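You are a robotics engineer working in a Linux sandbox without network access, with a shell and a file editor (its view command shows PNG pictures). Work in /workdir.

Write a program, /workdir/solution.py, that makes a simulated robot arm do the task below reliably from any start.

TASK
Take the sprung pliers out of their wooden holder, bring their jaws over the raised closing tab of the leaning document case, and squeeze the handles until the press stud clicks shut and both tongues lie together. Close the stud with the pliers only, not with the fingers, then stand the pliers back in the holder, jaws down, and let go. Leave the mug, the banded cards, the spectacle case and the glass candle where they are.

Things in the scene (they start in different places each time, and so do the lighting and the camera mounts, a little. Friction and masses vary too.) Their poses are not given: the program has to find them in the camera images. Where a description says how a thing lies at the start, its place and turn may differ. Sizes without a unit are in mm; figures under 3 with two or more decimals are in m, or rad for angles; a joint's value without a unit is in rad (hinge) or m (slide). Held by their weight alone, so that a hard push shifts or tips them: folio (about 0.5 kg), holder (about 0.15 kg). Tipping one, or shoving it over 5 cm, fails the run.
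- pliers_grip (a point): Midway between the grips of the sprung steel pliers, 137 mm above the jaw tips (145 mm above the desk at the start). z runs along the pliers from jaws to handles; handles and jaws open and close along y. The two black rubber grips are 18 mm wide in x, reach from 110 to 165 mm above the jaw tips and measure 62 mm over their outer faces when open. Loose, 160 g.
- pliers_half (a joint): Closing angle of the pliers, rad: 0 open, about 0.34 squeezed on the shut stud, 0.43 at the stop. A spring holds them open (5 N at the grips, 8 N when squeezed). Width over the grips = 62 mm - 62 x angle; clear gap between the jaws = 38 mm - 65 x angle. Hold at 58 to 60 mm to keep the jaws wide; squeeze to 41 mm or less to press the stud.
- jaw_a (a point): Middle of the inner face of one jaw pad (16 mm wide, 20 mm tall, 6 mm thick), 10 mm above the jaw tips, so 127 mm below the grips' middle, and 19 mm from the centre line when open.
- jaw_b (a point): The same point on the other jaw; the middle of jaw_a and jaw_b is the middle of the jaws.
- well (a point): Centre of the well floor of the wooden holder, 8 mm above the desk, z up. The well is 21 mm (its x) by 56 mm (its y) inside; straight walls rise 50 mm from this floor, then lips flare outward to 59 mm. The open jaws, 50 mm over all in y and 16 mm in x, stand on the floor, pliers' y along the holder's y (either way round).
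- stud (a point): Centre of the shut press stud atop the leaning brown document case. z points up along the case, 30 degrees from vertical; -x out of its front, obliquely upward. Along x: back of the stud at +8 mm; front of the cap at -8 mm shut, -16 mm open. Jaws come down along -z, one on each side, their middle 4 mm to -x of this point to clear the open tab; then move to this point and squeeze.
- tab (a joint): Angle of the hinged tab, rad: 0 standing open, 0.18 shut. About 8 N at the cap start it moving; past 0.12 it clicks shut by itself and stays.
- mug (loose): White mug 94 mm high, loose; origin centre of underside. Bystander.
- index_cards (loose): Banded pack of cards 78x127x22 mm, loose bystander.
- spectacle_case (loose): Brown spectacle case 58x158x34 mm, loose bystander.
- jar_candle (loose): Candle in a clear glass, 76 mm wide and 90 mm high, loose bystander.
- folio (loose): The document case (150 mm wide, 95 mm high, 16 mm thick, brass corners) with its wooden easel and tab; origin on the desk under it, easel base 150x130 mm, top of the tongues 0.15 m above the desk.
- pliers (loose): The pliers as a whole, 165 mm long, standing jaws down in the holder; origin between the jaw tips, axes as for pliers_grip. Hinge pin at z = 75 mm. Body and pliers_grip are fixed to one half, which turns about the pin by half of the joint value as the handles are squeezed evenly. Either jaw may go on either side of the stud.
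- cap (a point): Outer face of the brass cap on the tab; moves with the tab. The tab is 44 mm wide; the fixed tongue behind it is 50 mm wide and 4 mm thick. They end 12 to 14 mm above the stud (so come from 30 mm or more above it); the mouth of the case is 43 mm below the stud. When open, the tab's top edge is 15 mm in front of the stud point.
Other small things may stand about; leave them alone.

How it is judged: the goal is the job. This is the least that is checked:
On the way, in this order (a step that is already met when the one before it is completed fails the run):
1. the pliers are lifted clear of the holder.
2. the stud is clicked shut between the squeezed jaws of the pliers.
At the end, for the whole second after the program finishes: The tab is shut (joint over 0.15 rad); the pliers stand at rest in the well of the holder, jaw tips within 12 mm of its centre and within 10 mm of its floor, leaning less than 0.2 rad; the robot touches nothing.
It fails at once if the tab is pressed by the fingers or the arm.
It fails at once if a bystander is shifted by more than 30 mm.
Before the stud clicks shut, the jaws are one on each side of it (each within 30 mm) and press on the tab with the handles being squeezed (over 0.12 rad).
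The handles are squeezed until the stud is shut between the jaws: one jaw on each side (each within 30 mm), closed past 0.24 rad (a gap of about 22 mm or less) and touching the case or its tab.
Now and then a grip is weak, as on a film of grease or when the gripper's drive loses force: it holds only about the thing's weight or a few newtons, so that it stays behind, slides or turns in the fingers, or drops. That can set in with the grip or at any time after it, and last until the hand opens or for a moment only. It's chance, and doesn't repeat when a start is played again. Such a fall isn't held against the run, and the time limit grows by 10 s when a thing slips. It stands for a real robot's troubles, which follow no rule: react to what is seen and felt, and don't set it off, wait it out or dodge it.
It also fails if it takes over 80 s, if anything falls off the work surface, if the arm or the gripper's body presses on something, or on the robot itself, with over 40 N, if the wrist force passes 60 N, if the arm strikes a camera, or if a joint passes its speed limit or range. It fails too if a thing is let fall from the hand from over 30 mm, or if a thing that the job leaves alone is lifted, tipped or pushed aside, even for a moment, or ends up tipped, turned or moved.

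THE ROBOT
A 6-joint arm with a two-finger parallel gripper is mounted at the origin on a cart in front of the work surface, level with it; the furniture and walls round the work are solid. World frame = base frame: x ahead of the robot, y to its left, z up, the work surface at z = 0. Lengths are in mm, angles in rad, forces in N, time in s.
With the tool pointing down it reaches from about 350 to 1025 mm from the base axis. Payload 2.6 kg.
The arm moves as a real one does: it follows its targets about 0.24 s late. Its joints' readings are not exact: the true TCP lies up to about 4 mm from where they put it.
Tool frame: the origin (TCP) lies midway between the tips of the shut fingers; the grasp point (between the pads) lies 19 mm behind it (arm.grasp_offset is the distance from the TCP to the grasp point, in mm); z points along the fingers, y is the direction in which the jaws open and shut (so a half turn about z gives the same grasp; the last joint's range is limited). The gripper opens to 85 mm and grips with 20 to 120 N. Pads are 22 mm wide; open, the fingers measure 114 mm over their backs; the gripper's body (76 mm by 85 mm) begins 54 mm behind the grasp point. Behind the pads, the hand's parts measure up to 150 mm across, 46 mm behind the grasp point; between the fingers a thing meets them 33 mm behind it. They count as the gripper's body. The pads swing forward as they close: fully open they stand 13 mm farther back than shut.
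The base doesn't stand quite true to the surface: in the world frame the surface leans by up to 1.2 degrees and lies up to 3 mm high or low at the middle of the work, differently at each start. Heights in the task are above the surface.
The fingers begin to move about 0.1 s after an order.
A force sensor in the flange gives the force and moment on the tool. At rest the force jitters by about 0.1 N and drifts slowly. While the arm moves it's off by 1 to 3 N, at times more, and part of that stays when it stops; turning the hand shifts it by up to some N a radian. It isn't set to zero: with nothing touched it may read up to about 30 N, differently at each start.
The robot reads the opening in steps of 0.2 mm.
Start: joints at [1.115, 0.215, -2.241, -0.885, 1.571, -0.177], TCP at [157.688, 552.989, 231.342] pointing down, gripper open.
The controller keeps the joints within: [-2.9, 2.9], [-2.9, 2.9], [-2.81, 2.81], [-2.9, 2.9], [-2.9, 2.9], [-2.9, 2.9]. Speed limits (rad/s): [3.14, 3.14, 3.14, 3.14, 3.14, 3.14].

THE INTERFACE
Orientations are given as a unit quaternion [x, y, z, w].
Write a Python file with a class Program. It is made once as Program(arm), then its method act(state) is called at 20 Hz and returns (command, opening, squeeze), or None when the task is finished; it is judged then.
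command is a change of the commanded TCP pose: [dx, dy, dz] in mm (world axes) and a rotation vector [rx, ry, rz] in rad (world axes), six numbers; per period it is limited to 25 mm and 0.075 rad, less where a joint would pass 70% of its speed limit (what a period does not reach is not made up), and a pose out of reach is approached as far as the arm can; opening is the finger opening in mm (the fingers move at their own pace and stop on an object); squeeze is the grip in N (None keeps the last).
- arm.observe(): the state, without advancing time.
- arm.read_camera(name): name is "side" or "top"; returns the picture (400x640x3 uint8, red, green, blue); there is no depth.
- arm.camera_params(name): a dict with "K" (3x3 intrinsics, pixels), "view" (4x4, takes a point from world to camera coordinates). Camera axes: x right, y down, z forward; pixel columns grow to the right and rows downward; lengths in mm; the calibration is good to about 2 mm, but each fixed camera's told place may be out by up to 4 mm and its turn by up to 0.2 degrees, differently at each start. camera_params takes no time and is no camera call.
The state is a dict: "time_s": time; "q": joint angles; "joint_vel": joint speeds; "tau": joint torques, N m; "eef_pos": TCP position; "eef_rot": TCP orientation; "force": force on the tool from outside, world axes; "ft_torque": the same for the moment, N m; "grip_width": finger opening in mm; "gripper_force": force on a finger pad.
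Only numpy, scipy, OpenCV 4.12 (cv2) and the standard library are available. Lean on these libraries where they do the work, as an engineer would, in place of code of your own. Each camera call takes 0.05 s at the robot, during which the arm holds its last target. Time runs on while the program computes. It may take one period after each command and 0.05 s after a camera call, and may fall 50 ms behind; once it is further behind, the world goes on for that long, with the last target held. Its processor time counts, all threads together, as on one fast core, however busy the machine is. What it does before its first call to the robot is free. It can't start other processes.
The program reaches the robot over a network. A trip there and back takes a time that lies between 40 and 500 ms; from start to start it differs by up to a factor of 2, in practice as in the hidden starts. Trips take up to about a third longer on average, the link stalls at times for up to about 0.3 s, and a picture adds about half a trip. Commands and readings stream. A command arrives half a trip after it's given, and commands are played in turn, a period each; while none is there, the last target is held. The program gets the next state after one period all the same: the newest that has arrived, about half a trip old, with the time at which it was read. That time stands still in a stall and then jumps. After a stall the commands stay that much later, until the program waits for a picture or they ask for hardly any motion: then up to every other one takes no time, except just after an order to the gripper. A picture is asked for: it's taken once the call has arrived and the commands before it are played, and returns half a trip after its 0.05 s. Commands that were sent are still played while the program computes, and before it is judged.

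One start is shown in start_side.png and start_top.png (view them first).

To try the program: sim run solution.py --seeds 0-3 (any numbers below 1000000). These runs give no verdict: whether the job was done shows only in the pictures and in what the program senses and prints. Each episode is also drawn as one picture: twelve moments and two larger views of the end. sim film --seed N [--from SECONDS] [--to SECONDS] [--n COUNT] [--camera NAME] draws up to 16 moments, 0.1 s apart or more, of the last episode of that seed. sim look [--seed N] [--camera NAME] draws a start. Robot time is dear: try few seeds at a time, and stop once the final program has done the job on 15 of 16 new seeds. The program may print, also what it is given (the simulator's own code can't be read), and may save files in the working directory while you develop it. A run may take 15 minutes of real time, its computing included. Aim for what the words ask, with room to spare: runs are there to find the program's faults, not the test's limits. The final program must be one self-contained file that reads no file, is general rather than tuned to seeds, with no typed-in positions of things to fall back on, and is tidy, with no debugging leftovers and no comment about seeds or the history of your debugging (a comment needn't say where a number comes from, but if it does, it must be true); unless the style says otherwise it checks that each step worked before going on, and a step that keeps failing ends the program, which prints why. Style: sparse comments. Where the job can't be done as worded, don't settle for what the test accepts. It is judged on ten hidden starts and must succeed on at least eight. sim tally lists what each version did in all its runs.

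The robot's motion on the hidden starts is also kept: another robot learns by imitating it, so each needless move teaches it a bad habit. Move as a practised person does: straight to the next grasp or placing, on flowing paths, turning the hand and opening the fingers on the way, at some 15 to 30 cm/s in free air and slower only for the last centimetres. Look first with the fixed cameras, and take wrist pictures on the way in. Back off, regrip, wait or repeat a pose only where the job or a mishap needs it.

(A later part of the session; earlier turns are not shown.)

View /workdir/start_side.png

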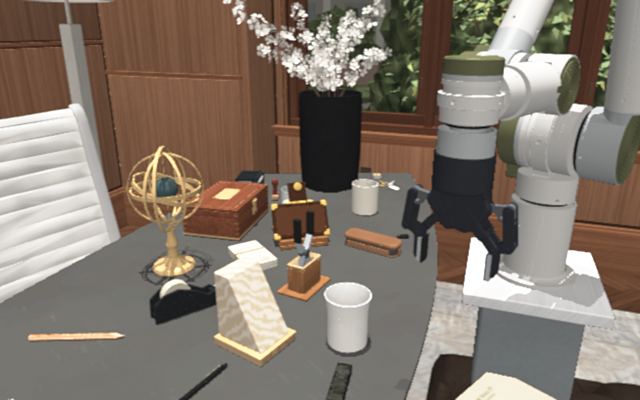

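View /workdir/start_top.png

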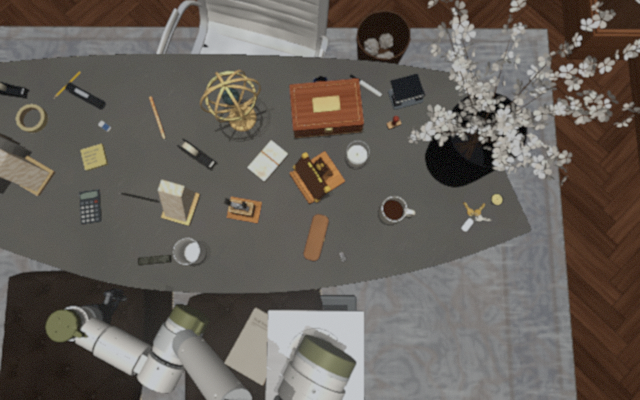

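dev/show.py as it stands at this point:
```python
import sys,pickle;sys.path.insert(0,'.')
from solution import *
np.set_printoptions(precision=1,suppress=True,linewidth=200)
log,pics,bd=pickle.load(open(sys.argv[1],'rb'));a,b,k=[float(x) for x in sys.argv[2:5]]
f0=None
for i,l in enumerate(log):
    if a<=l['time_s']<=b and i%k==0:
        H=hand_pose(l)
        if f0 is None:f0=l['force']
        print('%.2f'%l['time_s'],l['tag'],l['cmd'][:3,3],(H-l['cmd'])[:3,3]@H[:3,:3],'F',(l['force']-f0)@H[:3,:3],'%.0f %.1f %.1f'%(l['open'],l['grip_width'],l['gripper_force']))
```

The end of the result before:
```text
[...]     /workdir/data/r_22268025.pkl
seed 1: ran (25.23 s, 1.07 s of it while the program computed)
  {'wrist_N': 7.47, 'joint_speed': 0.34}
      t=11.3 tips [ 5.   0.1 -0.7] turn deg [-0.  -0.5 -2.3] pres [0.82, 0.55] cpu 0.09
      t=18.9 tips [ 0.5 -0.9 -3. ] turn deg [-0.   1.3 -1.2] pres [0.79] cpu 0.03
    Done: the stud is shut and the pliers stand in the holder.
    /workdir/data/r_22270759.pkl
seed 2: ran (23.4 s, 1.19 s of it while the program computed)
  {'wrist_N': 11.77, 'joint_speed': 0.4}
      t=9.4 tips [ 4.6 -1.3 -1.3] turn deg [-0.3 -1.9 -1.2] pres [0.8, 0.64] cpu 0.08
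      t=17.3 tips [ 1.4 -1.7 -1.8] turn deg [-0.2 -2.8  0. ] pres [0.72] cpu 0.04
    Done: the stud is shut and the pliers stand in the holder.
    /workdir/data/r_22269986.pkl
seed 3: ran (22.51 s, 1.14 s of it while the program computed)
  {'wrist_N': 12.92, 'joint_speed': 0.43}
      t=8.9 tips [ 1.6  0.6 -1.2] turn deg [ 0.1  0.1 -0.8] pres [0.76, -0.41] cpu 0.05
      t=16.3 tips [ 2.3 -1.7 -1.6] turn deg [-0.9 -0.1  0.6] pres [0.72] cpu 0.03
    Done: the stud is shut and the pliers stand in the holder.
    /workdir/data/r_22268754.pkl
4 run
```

```bash
cd /workdir; python3 dev/show.py data/r_22269986.pkl 4 24 2; for f in 22268025 22270759 22268754; do echo; python3 dev/show.py data/r_$f.pkl 10 17 1 | grep close_stud | awk '$(NF-1)<58.5'; done; ls -t pics | head -4
```

```text
4.10 pick_up/move [382.5 286.3 132.5] [  1.9   2.  -50.8] F [0. 0. 0.] 85 85.0 0.0
4.20 pick_up/move [382.5 286.3 129.6] [  0.3   2.3 -44.3] F [ 1.2 -0.  -0.6] 85 85.0 0.0
4.31 pick_up/wait [382.5 286.3 129.6] [ -0.4   2.5 -34.5] F [ 0.4  0.4 -0.2] 85 85.0 0.0
4.42 pick_up/wait [382.5 286.3 129.6] [ -0.7   2.6 -24.6] F [ 0.8 -0.6 -0.3] 85 85.0 0.0
4.50 pick_up/wait [382.5 286.3 129.6] [ -0.8   2.5 -17.2] F [ 2.3  0.2 -1. ] 59 85.0 0.0
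4.59 pick_up/wait [382.5 286.3 129.6] [ -0.8   2.1 -10.6] F [0.8 0.2 0.1] 59 85.0 0.0
4.68 pick_up/wait [382.5 286.3 129.6] [-0.7  1.6 -6.2] F [ 0.4 -0.2 -0.5] 59 85.0 0.0
4.73 pick_up/wait [382.5 286.3 129.6] [-0.6  1.3 -4.5] F [ 0.3  0.8 -0.7] 59 85.0 0.0
4.92 pick_up/wait [382.5 286.3 129.6] [-0.5  0.6 -1.6] F [ 0.3  0.  -0.2] 59 68.2 0.1
5.02 pick_up/wait [382.5 286.3 129.6] [-0.7  1.9 -2.5] F [ 1.2  0.  -6.5] 59 59.2 6.3
5.11 close_stud/move [382.5 286.3 130.5] [-0.7  1.8 -1.5] F [  0.6  -2.3 -10.1] 59 59.2 7.3
5.20 close_stud/move [382.5 286.3 136.9] [-0.7  1.7  5. ] F [  1.2  -2.4 -11.4] 59 59.2 7.6
5.31 close_stud/move [382.5 286.3 145.9] [-0.7  1.6 14. ] F [  1.1  -2.5 -11. ] 59 59.2 7.4
5.40 close_stud/move [382.5 286.3 154.9] [-0.7  1.6 23. ] F [  0.9  -3.  -11.2] 59 59.2 7.5
5.47 close_stud/move [382.5 286.3 167.3] [-0.7  1.5 35.5] F [  0.7  -2.7 -11.3] 59 59.2 7.4
5.62 close_stud/move [382.5 286.3 186.3] [-0.5  0.2 54.3] F [ 0.3  1.4 -1.4] 59 59.0 5.0
5.71 close_stud/move [382.5 286.3 211.2] [ 0.1 -2.8 76.9] F [-0.   0.5  2.7] 59 59.0 4.2
5.82 close_stud/move [385.  279.2 234.6] [ 7.3 -0.4 91.4] F [0.4 0.5 2.6] 59 59.0 4.1
5.90 close_stud/move [390.4 263.6 250.2] [23.2  4.4 99.4] F [0.1 0.1 2.2] 59 59.0 4.1
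6.01 close_stud/move [396.7 245.7 261. ] [41.3  9.9 97.2] F [ 1.  -0.2  3. ] 59 59.0 3.9
6.09 close_stud/move [403.2 227.1 269.2] [60.1 15.8 91.4] F [ 0.9 -0.9  2.5] 59 59.0 4.0
6.20 close_stud/move [409.8 208.1 276. ] [77.6 21.5 75.1] F [1.9 1.6 2.5] 59 59.0 4.0
6.31 close_stud/move [416.5 188.9 281.6] [89.1 23.3 58.8] F [2.7 1.  1.8] 59 59.0 4.0
6.42 close_stud/move [423.3 169.6 286.2] [95.3 20.2 47.2] F [ 1.2 -0.   1.8] 59 59.0 4.0
6.50 close_stud/move [430.1 150.2 290.2] [102.2  16.6  42.3] F [0.4 0.  1.2] 59 59.0 4.0
6.57 close_stud/move [436.9 130.8 293.7] [111.   13.2  40.4] F [0.5 1.6 2.3] 59 59.0 4.0
6.71 close_stud/move [443.7 111.3 296.7] [104.6   2.2  34.7] F [0.5 2.1 2.9] 59 59.0 4.0
6.79 close_stud/move [450.5  91.8 299.2] [108.3  -4.1  34.1] F [1.3 1.8 1.9] 59 59.0 4.0
6.91 close_stud/move [457.4  72.4 301.4] [104.4 -12.9  32.6] F [ 1.  -0.8  0.4] 59 59.0 4.0
7.01 close_stud/move [464.2  52.9 303.2] [103.1 -20.4  32.5] F [0.3 1.1 1.7] 59 59.0 4.0
7.10 close_stud/move [471.1  33.4 304.7] [103.1 -27.7  33.1] F [0.8 0.3 1.2] 59 59.0 4.0
7.21 close_stud/move [477.9  13.9 305.9] [ 98.9 -35.7  32. ] F [0.4 0.9 1.6] 59 59.0 4.0
7.32 close_stud/move [484.8  -5.6 306.8] [ 94.3 -42.7  30. ] F [-0.8 -1.8  2.1] 59 59.0 4.0
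7.41 close_stud/move [491.7 -25.  307.3] [ 92.4 -50.1  31.4] F [-1.4  0.   2.1] 59 59.0 4.0
7.51 close_stud/move [498.5 -44.4 307.6] [ 88.1 -56.8  32.2] F [-0.3  1.8  2.5] 59 59.0 4.0
7.61 close_stud/move [505.4 -63.8 307.5] [ 83.2 -63.2  33.2] F [-0.4  0.6 -0.3] 59 59.0 4.0
7.69 close_stud/move [512.3 -83.1 307. ] [ 81.3 -70.5  34.8] F [-0.9  0.3  2.4] 59 59.0 4.0
7.78 close_stud/move [ 519.1 -102.4  306.2] [ 78.7 -77.7  36.3] F [-0.3 -0.4  3.2] 59 59.0 4.0
7.88 close_stud/move [ 526.  -121.6  305. ] [ 70.4 -82.7  36.6] F [-2.6  0.2  1.1] 59 59.0 4.0
8.01 close_stud/move [ 532.9 -140.7  303.2] [ 58.7 -85.   35.8] F [-0.6 -0.3  0.7] 59 59.0 4.0
8.12 close_stud/move [ 539.7 -159.5  300.6] [ 49.9 -88.2  35.2] F [-0.1  0.4  0.3] 59 59.0 4.0
8.21 close_stud/move [ 546.5 -178.   297.1] [ 43.7 -93.1  34.6] F [-2.1  0.3  2.3] 59 59.0 4.0
8.27 close_stud/move [ 552.4 -193.8  292.3] [  41.2 -100.6   33.8] F [-1.6  0.4  2.6] 59 59.0 4.0
8.41 close_stud/move [ 556.5 -204.1  286.5] [ 24.4 -90.2  25.5] F [-0.6  1.5  1.6] 59 59.0 4.0
8.49 close_stud/move [ 558.3 -207.5  279.7] [ 15.5 -82.3  16.4] F [-1.2  3.2  1.6] 59 59.0 4.0
8.59 close_stud/move [ 558.2 -206.5  276.4] [  6.1 -64.8   7.3] F [-0.7  2.8  3.1] 59 59.0 4.0
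8.67 close_stud/settle/wait [ 558.2 -206.4  276.2] [  1.2 -50.9   3.2] F [-0.6  1.3  2. ] 59 59.0 4.0
8.82 close_stud/settle/wait [ 558.2 -206.4  276.2] [ -3.4 -25.6  -1.7] F [-1.4  2.8  0.6] 59 59.0 4.0
8.91 close_stud/settle/wait [ 558.2 -206.4  276.2] [ -4.9 -15.   -0.3] F [-2.2  1.8  1.2] 59 59.0 4.0
8.96 close_stud/settle/wait [ 558.2 -206.4  276.2] [ -5.1 -10.9   1.3] F [-2.9  2.2  2.6] 59 59.0 3.9
9.12 close_stud/settle/wait [ 558.2 -206.4  276.2] [-2.1 -3.7  1. ] F [-1.4  1.5  1. ] 59 59.0 4.0
9.22 close_stud/settle/wait [ 558.2 -206.4  276.2] [-1.1 -2.1  0.6] F [-1.4  2.1  2.3] 59 59.0 4.0
9.31 close_stud/settle/wait [ 558.2 -206.4  276.2] [-0.5 -1.3  0.4] F [-1.4  1.7  1.7] 59 59.0 4.0
10.26 close_stud/move [ 557.8 -204.8  273.5] [ 0.1  0.1 -3.2] F [-1.8  1.7  1.5] 59 59.0 4.0
10.37 close_stud/move [ 556.8 -200.9  267. ] [  0.2   0.3 -10.8] F [-1.8  1.4  1.5] 59 59.0 4.0
10.40 close_stud/move [ 555.9 -197.   260.6] [  0.4   0.6 -18.4] F [-1.9  1.5  1.7] 59 59.0 4.0
10.55 close_stud/move [ 555.4 -195.   257.2] [  0.6   0.8 -22.4] F [-1.7  1.4  1.9] 59 59.0 4.0
10.64 close_stud/move [ 555.1 -193.5  254.5] [  1.2   1.4 -25.9] F [-1.5  1.5  1.5] 59 59.0 4.0
10.73 close_stud/move [ 554.8 -191.9  251.7] [  1.7   2.3 -27.5] F [-1.7  1.9  0.6] 59 59.0 4.0
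10.87 close_stud/move [ 554.5 -190.3  248.9] [  0.1   1.5 -20.4] F [-1.7  2.2  1.7] 59 59.0 3.9
10.96 close_stud/move [ 554.2 -188.8  246.1] [ -0.3   1.  -18. ] F [-1.2  2.1  1.1] 59 59.0 4.0
11.04 close_stud/move [ 553.9 -187.2  243.4] [ -0.2   0.5 -17.6] F [-1.3  1.5  1.3] 59 59.0 4.0
11.16 close_stud/move [ 553.6 -185.6  240.6] [ -0.3   0.2 -16.3] F [-1.4  1.3  1.4] 59 59.0 4.0
11.27 close_stud/move [ 553.2 -184.1  237.8] [ -0.3   0.  -15.7] F [-1.3  1.8  1.4] 59 59.0 4.0
11.37 close_stud/move [ 553.  -182.8  235.5] [ -0.4  -0.  -15. ] F [-1.6  2.3  1.2] 59 59.0 4.0
11.46 close_stud/wait [ 553.  -182.6  235.3] [ -0.4   0.1 -12.2] F [-1.5  1.5  1.4] 59 59.0 4.0
11.56 close_stud/wait [ 553.  -182.6  235.3] [-0.5  0.2 -9. ] F [-1.3  1.8  1.4] 59 59.0 4.0
11.66 close_stud/wait [ 553.  -182.6  235.3] [-0.5  0.3 -5.8] F [-1.5  1.5  1.4] 59 59.0 4.0
11.76 close_stud [ 553.  -182.6  235.3] [-0.6  0.3 -2.9] F [-0.8  1.3  1.4] 59 59.0 4.0
11.85 close_stud [ 553.  -182.6  235.3] [-0.7  0.4 -1.3] F [-1.1  1.8  1. ] 56 59.0 4.0
11.96 close_stud [ 553.  -182.6  235.3] [-0.3  0.2 -0.7] F [-1.4  1.5  1.1] 53 59.0 4.0
12.05 close_stud [ 553.2 -183.7  234.7] [-0.1 -1.  -0.5] F [-1.1  1.9  1. ] 51 59.0 4.0
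12.17 close_stud [ 553.4 -184.9  234. ] [-0.  -2.5 -0.2] F [-1.1  1.6  1.9] 48 57.9 4.7
12.25 close_stud [ 553.6 -186.   233.3] [ 0.  -3.9 -0.1] F [-1.   1.8  1.5] 45 55.4 6.6
12.35 close_stud [ 553.6 -186.   233.3] [ 0.2 -4.1 -0. ] F [-1.   0.4  1.1] 42 52.7 8.1
12.44 close_stud [ 553.6 -186.   233.3] [ 0.5 -4.3  0.2] F [-1.4 -0.9 -0.4] 39 50.4 17.7
12.57 close_stud/wait [ 553.6 -186.   233.3] [ 0.4 -3.1  0.6] F [-1.1  3.2  0.8] 38 46.8 13.5
12.66 close_stud/wait [ 553.6 -186.   233.3] [ 0.1 -2.5  1.9] F [-1.5  3.4  0.8] 38 44.1 11.7
12.77 close_stud/wait [ 553.6 -186.   233.3] [ 0.1 -2.4  2.9] F [-1.3  2.   1.6] 59 41.3 21.4
12.85 close_stud/wait [ 553.6 -186.   233.3] [ 0.1 -2.3  2.9] F [-1.7  1.3  1. ] 59 40.3 31.9
12.90 close_stud/wait [ 553.6 -186.   233.3] [ 0.1 -2.2  2.9] F [-1.6  1.1  2.6] 59 40.3 32.0
13.07 put_back/move [ 553.7 -186.5  234.1] [-0.2 -1.   2.7] F [-1.1  3.1  4.8] 59 40.3 32.0
13.16 put_back/move [ 554.6 -189.6  239.6] [-0.1 -0.5  8.2] F [-1.7  1.8  1.7] 59 48.5 8.1
13.23 put_back/move [ 555.8 -194.   247.4] [ 0.5 -0.1 15.9] F [-1.5  1.6  1.2] 59 58.4 3.9
13.36 put_back/move [ 557.  -198.3  255.1] [ 0.3  0.1 25.1] F [-1.4  1.7  1.7] 59 59.0 3.8
13.47 put_back/move [ 558.2 -202.7  262.9] [ 0.4  0.2 33.6] F [-1.8  1.5  2.3] 59 59.0 3.8
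13.53 put_back/move [ 558.  -203.6  273.3] [ 1.4  5.2 41.5] F [-1.1  1.7  2.3] 59 59.0 3.8
13.60 put_back/move [ 554.2 -194.   282.6] [ 3.2 19.1 41.3] F [-2.   2.1  1.6] 59 59.0 3.8
13.75 put_back/move [ 548.2 -178.   289.8] [ 4.7 38.1 30.9] F [-1.4  2.5  2.9] 59 59.0 3.8
13.81 put_back/move [ 541.5 -159.9  295.1] [ 7.2 57.  20.3] F [-1.7  1.8  1.6] 59 59.0 3.8
13.97 put_back/move [ 534.7 -141.3  299.1] [ 8.4 73.6 -1. ] F [-1.7  1.9  1.3] 59 59.0 3.8
14.07 put_back/move [ 527.9 -122.4  302.1] [  6.1  86.8 -15.7] F [-1.2  3.4  0.4] 59 59.0 3.8
14.10 put_back/move [ 521.  -103.4  304.5] [  5.6 102.4 -25. ] F [-1.2  4.   0.8] 59 59.0 3.8
14.26 put_back/move [514.1 -84.2 306.4] [ -2.4  98.8 -36.4] F [-1.5  1.4  0.5] 59 59.0 3.8
14.32 put_back/move [507.2 -65.  307.9] [ -8.2 105.3 -41.3] F [-0.1  2.3  2.7] 59 59.0 3.8
14.45 put_back/move [500.3 -45.7 308.9] [-19.1  98.4 -41.1] F [-1.5  1.4  1.6] 59 59.0 3.8
14.56 put_back/move [493.3 -26.4 309.5] [-27.6  95.  -41.5] F [-1.6  0.9  2.8] 59 59.0 3.8
14.63 put_back/move [486.4  -7.  309.8] [-35.   97.7 -44.1] F [-1.6 -0.1  1.2] 59 59.0 3.8
14.76 put_back/move [479.4  12.5 309.7] [-43.   89.9 -42.1] F [-1.3  0.3  1.3] 59 59.0 3.8
14.82 put_back/move [472.5  31.9 309.3] [-51.2  93.7 -44.9] F [-1.6  1.   2. ] 59 59.0 3.8
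14.95 put_back/move [465.5  51.4 308.5] [-58.1  85.2 -42.5] F [-3.1  0.3  1.3] 59 59.0 3.8
15.07 put_back/move [458.6  70.9 307.4] [-64.2  77.7 -40.5] F [-2.1  0.3  0.7] 59 59.0 3.8
15.14 put_back/move [451.6  90.4 305.8] [-72.2  77.6 -42. ] F [-0.5  0.7  0.9] 59 59.0 3.8
15.25 put_back/move [444.7 109.9 303.9] [-77.7  70.5 -40.7] F [-1.  -1.4  3.1] 59 59.0 3.8
15.36 put_back/move [437.8 129.3 301.4] [-82.4  63.2 -39.4] F [ 0.4 -1.1  1.2] 59 59.0 3.7
15.46 put_back/move [430.8 148.8 298.4] [-87.3  56.9 -39. ] F [-0.9 -0.2  1.6] 59 59.0 3.7
15.53 put_back/move [423.9 168.2 294.8] [-94.9  54.4 -40.9] F [-1.5  0.2  2.7] 59 59.0 3.7
15.66 put_back/move [417.1 187.5 290.5] [-95.4  43.5 -39.1] F [0.  1.2 1.4] 59 59.0 3.7
15.77 put_back/move [410.2 206.8 285.2] [-97.2  35.2 -39.2] F [1.5 0.4 0.1] 59 59.0 3.7
15.84 put_back/move [403.5 225.8 278.6] [-103.5   31.   -42.7] F [-0.3 -0.1  0.7] 59 59.0 3.7
15.96 put_back/move [396.9 244.4 270.4] [-102.2   21.4  -44.2] F [-0.3  2.3  0.5] 59 59.0 3.7
16.06 put_back/move [390.6 262.2 259.5] [-102.2   13.6  -49.3] F [0.4 0.8 1.9] 59 59.0 3.7
16.15 put_back/move [385.6 276.  246.1] [-98.9   6.9 -58.7] F [-0.5 -1.1  2.1] 59 59.0 3.7
16.26 put_back/move [383.1 283.1 233.2] [-85.6   0.1 -64.2] F [ 0.2 -0.1  2.2] 59 59.0 3.7
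16.34 put_back/move [382.5 285.  225.4] [-71.6  -3.2 -64.9] F [-0.9  0.8 -0.4] 59 59.0 3.7
16.43 put_back/move [382.3 285.6 220.1] [-56.5  -4.2 -62.7] F [0.3 0.5 1.1] 59 59.0 3.7
16.54 put_back/settle/wait [382.3 285.6 220. ] [-35.9  -2.8 -50.3] F [-0. -1.  1.] 59 59.0 3.7
16.65 put_back/settle/wait [382.3 285.6 220. ] [-20.9  -0.4 -36.8] F [0.8 0.4 1.3] 59 59.0 3.7
16.76 put_back/settle/wait [382.3 285.6 220. ] [-11.4   1.2 -24. ] F [ 1.2 -1.3  1.4] 59 59.0 3.7
16.79 put_back/settle/wait [382.3 285.6 220. ] [ -9.5   1.6 -20.9] F [ 0.9 -0.3  2.2] 59 59.0 3.7
16.94 put_back/settle/wait [382.3 285.6 220. ] [ -4.8   2.7 -11.3] F [0.8 0.3 1. ] 59 59.0 3.7
17.05 put_back/settle/wait [382.3 285.6 220. ] [-3.   2.1 -6.5] F [0.9 0.4 1.5] 59 59.0 3.7
17.15 put_back/settle/wait [382.3 285.6 220. ] [-1.7  1.2 -3.6] F [1.4 0.  1.7] 59 59.0 3.7
17.20 put_back/settle/wait [382.3 285.6 220. ] [-1.3  1.  -2.8] F [0.9 0.2 1.7] 59 59.0 3.7
17.33 put_back/move [382.1 285.7 219.2] [-0.8  0.6 -2.1] F [1.3 0.4 1.5] 59 59.0 3.7
17.76 put_back/move [381.2 286.8 213.1] [-1.9  0.2 -7. ] F [0.6 0.9 1.4] 59 59.0 3.7
17.86 put_back/move [379.9 288.3 204.8] [ -4.1   0.2 -15.2] F [0.8 0.3 1.5] 59 59.0 3.7
18.00 put_back/move [378.9 289.4 198.5] [ -5.8   0.3 -21.4] F [0.6 0.3 1.5] 59 59.0 3.7
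18.10 put_back/move [378.8 289.4 195.2] [ -5.8   0.6 -24.1] F [1.  0.6 1.3] 59 59.0 3.7
18.20 put_back/move [378.8 289.4 192. ] [ -5.1   0.9 -24.3] F [0.1 0.2 0.5] 59 59.0 3.7
18.30 put_back/move [378.8 289.4 188.8] [ -3.7   0.5 -21.2] F [1.2 0.5 0.7] 59 59.0 3.7
18.37 put_back/move [378.8 289.4 185.6] [ -2.6  -0.1 -19.6] F [0.5 0.2 0.8] 59 59.0 3.7
18.44 put_back/move [378.8 289.4 182.4] [ -1.8  -0.3 -18.5] F [1.1 0.6 1. ] 59 59.0 3.7
18.58 put_back/move [378.8 289.4 179.2] [ -1.1   0.  -16.4] F [1.3 0.5 1.4] 59 59.0 3.7
18.69 put_back/move [378.8 289.4 174.4] [ -1.    0.1 -17.7] F [0.2 0.4 0.8] 59 59.0 3.7
18.80 put_back/move [378.8 289.4 165.5] [ -1.2   0.1 -23.3] F [0.9 0.8 1. ] 59 59.0 3.7
18.90 put_back/move [378.8 289.4 156.5] [ -1.5   0.1 -29.1] F [1.  0.5 1.7] 59 59.0 3.7
18.97 put_back/move [378.8 289.4 147.6] [ -1.8   0.1 -35.8] F [1.4 0.8 1.6] 59 59.0 3.7
18.97 put_back/move [378.8 289.4 142.5] [ -2.1   0.1 -40.9] F [1.4 0.8 1.6] 59 59.0 3.7
19.18 put_back/move [378.8 289.4 139.3] [ -1.8   0.6 -34.7] F [1.4 0.2 1.1] 59 59.0 3.7
19.29 put_back/move [378.8 289.4 136.1] [ -1.4  -0.6 -29.5] F [ 0.5 -0.   2.1] 59 59.0 3.7
19.40 put_back/move [378.8 289.4 132.9] [ -1.5   0.4 -29. ] F [0.8 0.3 0.8] 59 59.0 3.7
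19.47 put_back/move [378.8 289.4 129.8] [ -1.5   0.7 -28.4] F [0.6 0.7 0.7] 59 59.0 3.7
19.60 put_back/wait [378.8 289.4 129.3] [ -1.    0.1 -19.5] F [ 0.7 -0.2  1.7] 59 59.0 3.7
19.69 put_back/wait [378.8 289.4 129.3] [ -0.8   0.  -14.9] F [ 0.5 -0.3  1.9] 59 59.0 3.7
19.80 put_back/wait [378.8 289.4 129.3] [ -0.6   0.2 -10.9] F [0.8 0.2 1. ] 59 59.0 3.7
19.88 put_back/wait [378.8 289.4 129.3] [-0.5  0.3 -8. ] F [ 1.5 -0.2  1. ] 85 59.0 3.7
19.98 put_back/wait [378.8 289.4 129.3] [-0.3  0.2 -4.7] F [0.7 0.1 1.6] 85 59.0 3.7
20.10 put_back/wait [378.8 289.4 129.3] [-0.3  1.  -2.8] F [ 0.8 -1.2 -5.4] 85 59.0 5.1
20.20 put_back/move [378.8 289.4 130.5] [-0.5  1.8 -1.4] F [  0.8  -2.5 -11.4] 85 59.0 6.5
20.27 put_back/move [378.7 289.7 136.7] [-0.2  0.9  6.1] F [0.9 0.3 0.3] 85 63.8 0.0
20.38 put_back/move [378.3 290.3 149.6] [-0.   0.3 19.8] F [ 1.   0.2 -0.5] 85 78.5 0.0
20.50 put_back/move [377.8 291.1 168.8] [-0.   0.2 39.3] F [ 0.8  0.5 -0.2] 85 85.0 0.0
20.61 put_back/move [377.4 291.8 185.4] [-0.   0.1 56.1] F [ 0.7  0.6 -0.2] 85 85.0 0.0
20.68 put_back/move [377.1 292.2 195.6] [-0.1 -0.3 66. ] F [1.  1.1 0.7] 85 85.0 0.0
20.78 put_back/move [377.  292.4 199.1] [ 0.5 -2.9 65. ] F [1.1 0.5 1.2] 85 85.0 0.0
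20.87 put_back/settle/wait [377.  292.4 199.2] [ 0.7 -3.6 56.4] F [-0.1 -0.9  1.2] 85 85.0 0.0
20.98 put_back/settle/wait [377.  292.4 199.2] [ 0.7 -2.7 38.2] F [0.1 0.8 0.1] 85 85.0 0.0
21.09 put_back/settle/wait [377.  292.4 199.2] [ 0.6 -2.1 22.2] F [ 1.1  0.6 -0.4] 85 85.0 0.0
21.20 put_back/settle/wait [377.  292.4 199.2] [ 0.7 -2.1 11.3] F [ 1.5 -0.4 -0.4] 85 85.0 0.0
21.29 put_back/settle/wait [377.  292.4 199.2] [ 0.7 -2.4  6.6] F [1.1 0.5 0. ] 85 85.0 0.0
21.41 put_back/settle/wait [377.  292.4 199.2] [ 0.4 -1.6  3.4] F [0.4 0.1 0.4] 85 85.0 0.0
21.49 put_back/settle/wait [377.  292.4 199.2] [ 0.3 -1.2  2.3] F [0.5 0.2 0.4] 85 85.0 0.0
21.57 put_back/settle/wait [377.  292.4 199.2] [ 0.2 -0.9  1.6] F [ 0.9 -0.3  0.5] 85 85.0 0.0

12.57 close_stud [485.4 -63.2 236.5] [-0.1 -4.  -0.2] F [ 0.4 -0.4 -0. ] 44 58.1 4.5
12.62 close_stud [485.4 -63.2 236.5] [-0.1 -4.  -0.1] F [ 0.4 -0.2  0.1] 42 56.7 5.8
12.70 close_stud [485.4 -63.2 236.5] [-0.1 -4.  -0. ] F [ 0.6 -0.2  0.2] 41 55.0 6.8
12.75 close_stud [485.4 -63.2 236.5] [-0.1 -4.  -0. ] F [ 0.1 -0.3 -0.1] 39 53.7 7.2
12.87 close_stud [485.4 -63.2 236.5] [ 0.2 -4.1  0.2] F [ 0.1 -2.  -1.2] 38 50.8 13.2
12.88 close_stud/wait [485.4 -63.2 236.5] [ 0.2 -4.   0.2] F [ 0.1 -3.  -2.6] 38 50.0 21.9
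12.93 close_stud/wait [485.4 -63.2 236.5] [ 0.4 -3.6 -0. ] F [ 0.2 -1.4 -2.5] 38 48.7 21.1
12.98 close_stud/wait [485.4 -63.2 236.5] [ 0.3 -3.1  0.3] F [ 0.2  0.8 -1.8] 38 47.2 17.3
13.05 close_stud/wait [485.4 -63.2 236.5] [ 0.2 -2.7  1.2] F [ 0.3  1.5 -0.5] 38 45.5 11.9
13.10 close_stud/wait [485.4 -63.2 236.5] [ 0.1 -2.5  1.7] F [0.6 1.3 0.6] 38 43.9 9.8
13.15 close_stud/wait [485.4 -63.2 236.5] [ 0.1 -2.4  2.2] F [ 0.7  0.3 -0.3] 38 42.6 13.9
13.20 close_stud/wait [485.4 -63.2 236.5] [ 0.2 -2.3  2.3] F [ 0.3 -0.2 -0.7] 59 41.4 23.3
13.24 close_stud/wait [485.4 -63.2 236.5] [ 0.2 -2.3  2.2] F [-0.  -0.6 -0.6] 59 40.5 31.9
13.29 close_stud/wait [485.4 -63.2 236.5] [ 0.2 -2.1  2.3] F [-0.1 -1.  -0.4] 59 40.5 31.9
13.37 close_stud/wait [485.4 -63.2 236.5] [ 0.  -1.8  2.2] F [-0.1 -1.6 -0.4] 59 40.5 32.0
13.42 close_stud/wait [485.4 -63.2 236.5] [-0.1 -1.7  2.1] F [-0.1 -1.8 -0.3] 59 40.5 31.9
13.47 close_stud/wait [485.4 -63.2 236.5] [-0.2 -1.5  2.1] F [-0.2 -2.1  0.5] 59 40.5 31.9

14.36 close_stud [623.6  70.8 235.6] [-0.2  4.  -0.3] F [-0.8 -0.9 -2. ] 44 57.7 4.5
14.39 close_stud [623.6  70.8 235.6] [-0.2  4.  -0.2] F [-1.2 -1.2 -1.8] 42 56.5 5.7
14.42 close_stud [623.6  70.8 235.6] [-0.2  4.  -0.2] F [-0.9 -1.4 -1.2] 41 55.8 5.9
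14.47 close_stud [623.6  70.8 235.6] [-0.2  4.  -0.1] F [-1.1 -1.2 -1.2] 39 54.4 6.2
14.54 close_stud [623.6  70.8 235.6] [-0.2  3.9 -0.1] F [-1.2 -1.1 -1.9] 38 52.3 7.0
14.59 close_stud/wait [623.6  70.8 235.6] [-0.2  3.7 -0.1] F [-1.2 -2.3 -1.9] 38 50.8 8.4
14.66 close_stud/wait [623.6  70.8 235.6] [-0.3  3.3 -0.1] F [-1.  -1.4 -4. ] 38 49.5 15.4
14.71 close_stud/wait [623.6  70.8 235.6] [-0.4  3.2  0. ] F [-1.5 -1.5 -3.8] 38 48.1 13.1
14.73 close_stud/wait [623.6  70.8 235.6] [-0.4  3.1  0.4] F [-1.1 -1.5 -3.8] 38 47.0 16.0
14.78 close_stud/wait [623.6  70.8 235.6] [-0.1  2.9  1.3] F [-1.4 -2.2 -2.9] 38 45.8 15.8
14.82 close_stud/wait [623.6  70.8 235.6] [0.1 2.5 2.2] F [-0.9 -2.5 -2.9] 38 44.3 13.6
14.88 close_stud/wait [623.6  70.8 235.6] [0.1 2.2 2.7] F [-1.2 -2.9 -2.3] 38 43.0 10.9
14.93 close_stud/wait [623.6  70.8 235.6] [0.2 2.1 3.1] F [-0.6 -2.5 -2.1] 38 41.4 9.2
15.03 close_stud/wait [623.6  70.8 235.6] [-0.2  2.   2.9] F [-0.8 -1.6 -1.4] 59 39.0 32.0
15.08 close_stud/wait [623.6  70.8 235.6] [-0.4  1.9  2.7] F [-0.6 -1.7  0.3] 59 38.8 31.9
15.13 close_stud/wait [623.6  70.8 235.6] [-0.4  1.7  2.6] F [-0.7 -1.8  0.7] 59 38.8 31.9
15.18 close_stud/wait [623.6  70.8 235.6] [-0.4  1.5  2.3] F [-0.7 -2.6  1.8] 59 38.8 31.9
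15.23 close_stud/wait [623.6  70.8 235.6] [-0.3  1.2  2. ] F [-0.7 -2.6  2.2] 59 38.8 32.0
15.28 close_stud/wait [623.6  70.8 235.6] [-0.1  0.8  1.6] F [-0.7 -3.5  3. ] 59 38.8 32.0

11.70 close_stud [620.9  73.  238.4] [ 0.1 -3.3 -0.3] F [-0.3  0.4 -0.4] 46 58.1 4.5
11.73 close_stud [621.4  72.8 238.1] [ 0.1 -4.  -0.3] F [ 0.1  0.4 -0.2] 45 57.7 4.6
11.78 close_stud [621.4  72.8 238.1] [ 0.1 -4.  -0.2] F [-0.5  0.1 -0. ] 44 56.3 5.6
11.90 close_stud [621.4  72.8 238.1] [ 0.3 -4.3  0.1] F [ 0.1 -1.7 -0.4] 42 52.7 7.7
11.96 close_stud [621.4  72.8 238.1] [ 0.2 -4.2  0.1] F [ 0.5 -1.5 -0.2] 41 51.0 7.8
11.99 close_stud [621.4  72.8 238.1] [ 0.1 -4.2  0. ] F [-0.1 -1.2 -0.8] 39 50.2 9.7
12.04 close_stud [621.4  72.8 238.1] [ 0.2 -4.1 -0.2] F [-0.  -1.8 -2.1] 38 48.9 19.2
12.10 close_stud/wait [621.4  72.8 238.1] [ 0.3 -3.8 -0.7] F [-0.2 -0.3 -2. ] 38 47.2 16.8
12.15 close_stud/wait [621.4  72.8 238.1] [ 0.1 -3.5 -0.8] F [-0.1  1.3 -1.4] 38 45.8 15.6
12.21 close_stud/wait [621.4  72.8 238.1] [ 0.2 -3.4 -0.7] F [ 0.   0.7 -0.4] 38 44.1 12.7
12.26 close_stud/wait [621.4  72.8 238.1] [ 0.5 -3.  -0.6] F [ 0.5  1.2 -1. ] 38 42.6 9.3
12.30 close_stud/wait [621.4  72.8 238.1] [ 0.5 -2.5 -0.5] F [-0.1  0.8 -0.3] 38 41.4 9.0
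12.35 close_stud/wait [621.4  72.8 238.1] [ 0.4 -2.  -0.2] F [-0.1 -0.3 -0.4] 38 41.1 11.6
12.41 close_stud/wait [621.4  72.8 238.1] [ 0.7 -1.6  0.1] F [-0.4 -0.9 -1.2] 59 40.1 17.9
12.46 close_stud/wait [621.4  72.8 238.1] [ 0.8 -1.3  0. ] F [-0.4 -2.5 -2. ] 59 39.0 29.5
12.51 close_stud/wait [621.4  72.8 238.1] [ 0.8 -1.  -0.2] F [-0.2 -3.4 -1.8] 59 38.6 31.7
12.56 close_stud/wait [621.4  72.8 238.1] [ 0.9 -0.8 -0.3] F [-0.2 -3.  -2.7] 59 38.6 31.7
12.58 close_stud/wait [621.4  72.8 238.1] [ 0.9 -0.8 -0.3] F [-0.1 -3.1 -2.5] 59 38.6 31.8
12.62 close_stud/wait [621.4  72.8 238.1] [ 1.  -0.7 -0.3] F [-0.1 -3.3 -3. ] 59 38.6 31.8
film_20_3.png
film_20_2.png
film_20_1.png
film_20_0.png
```

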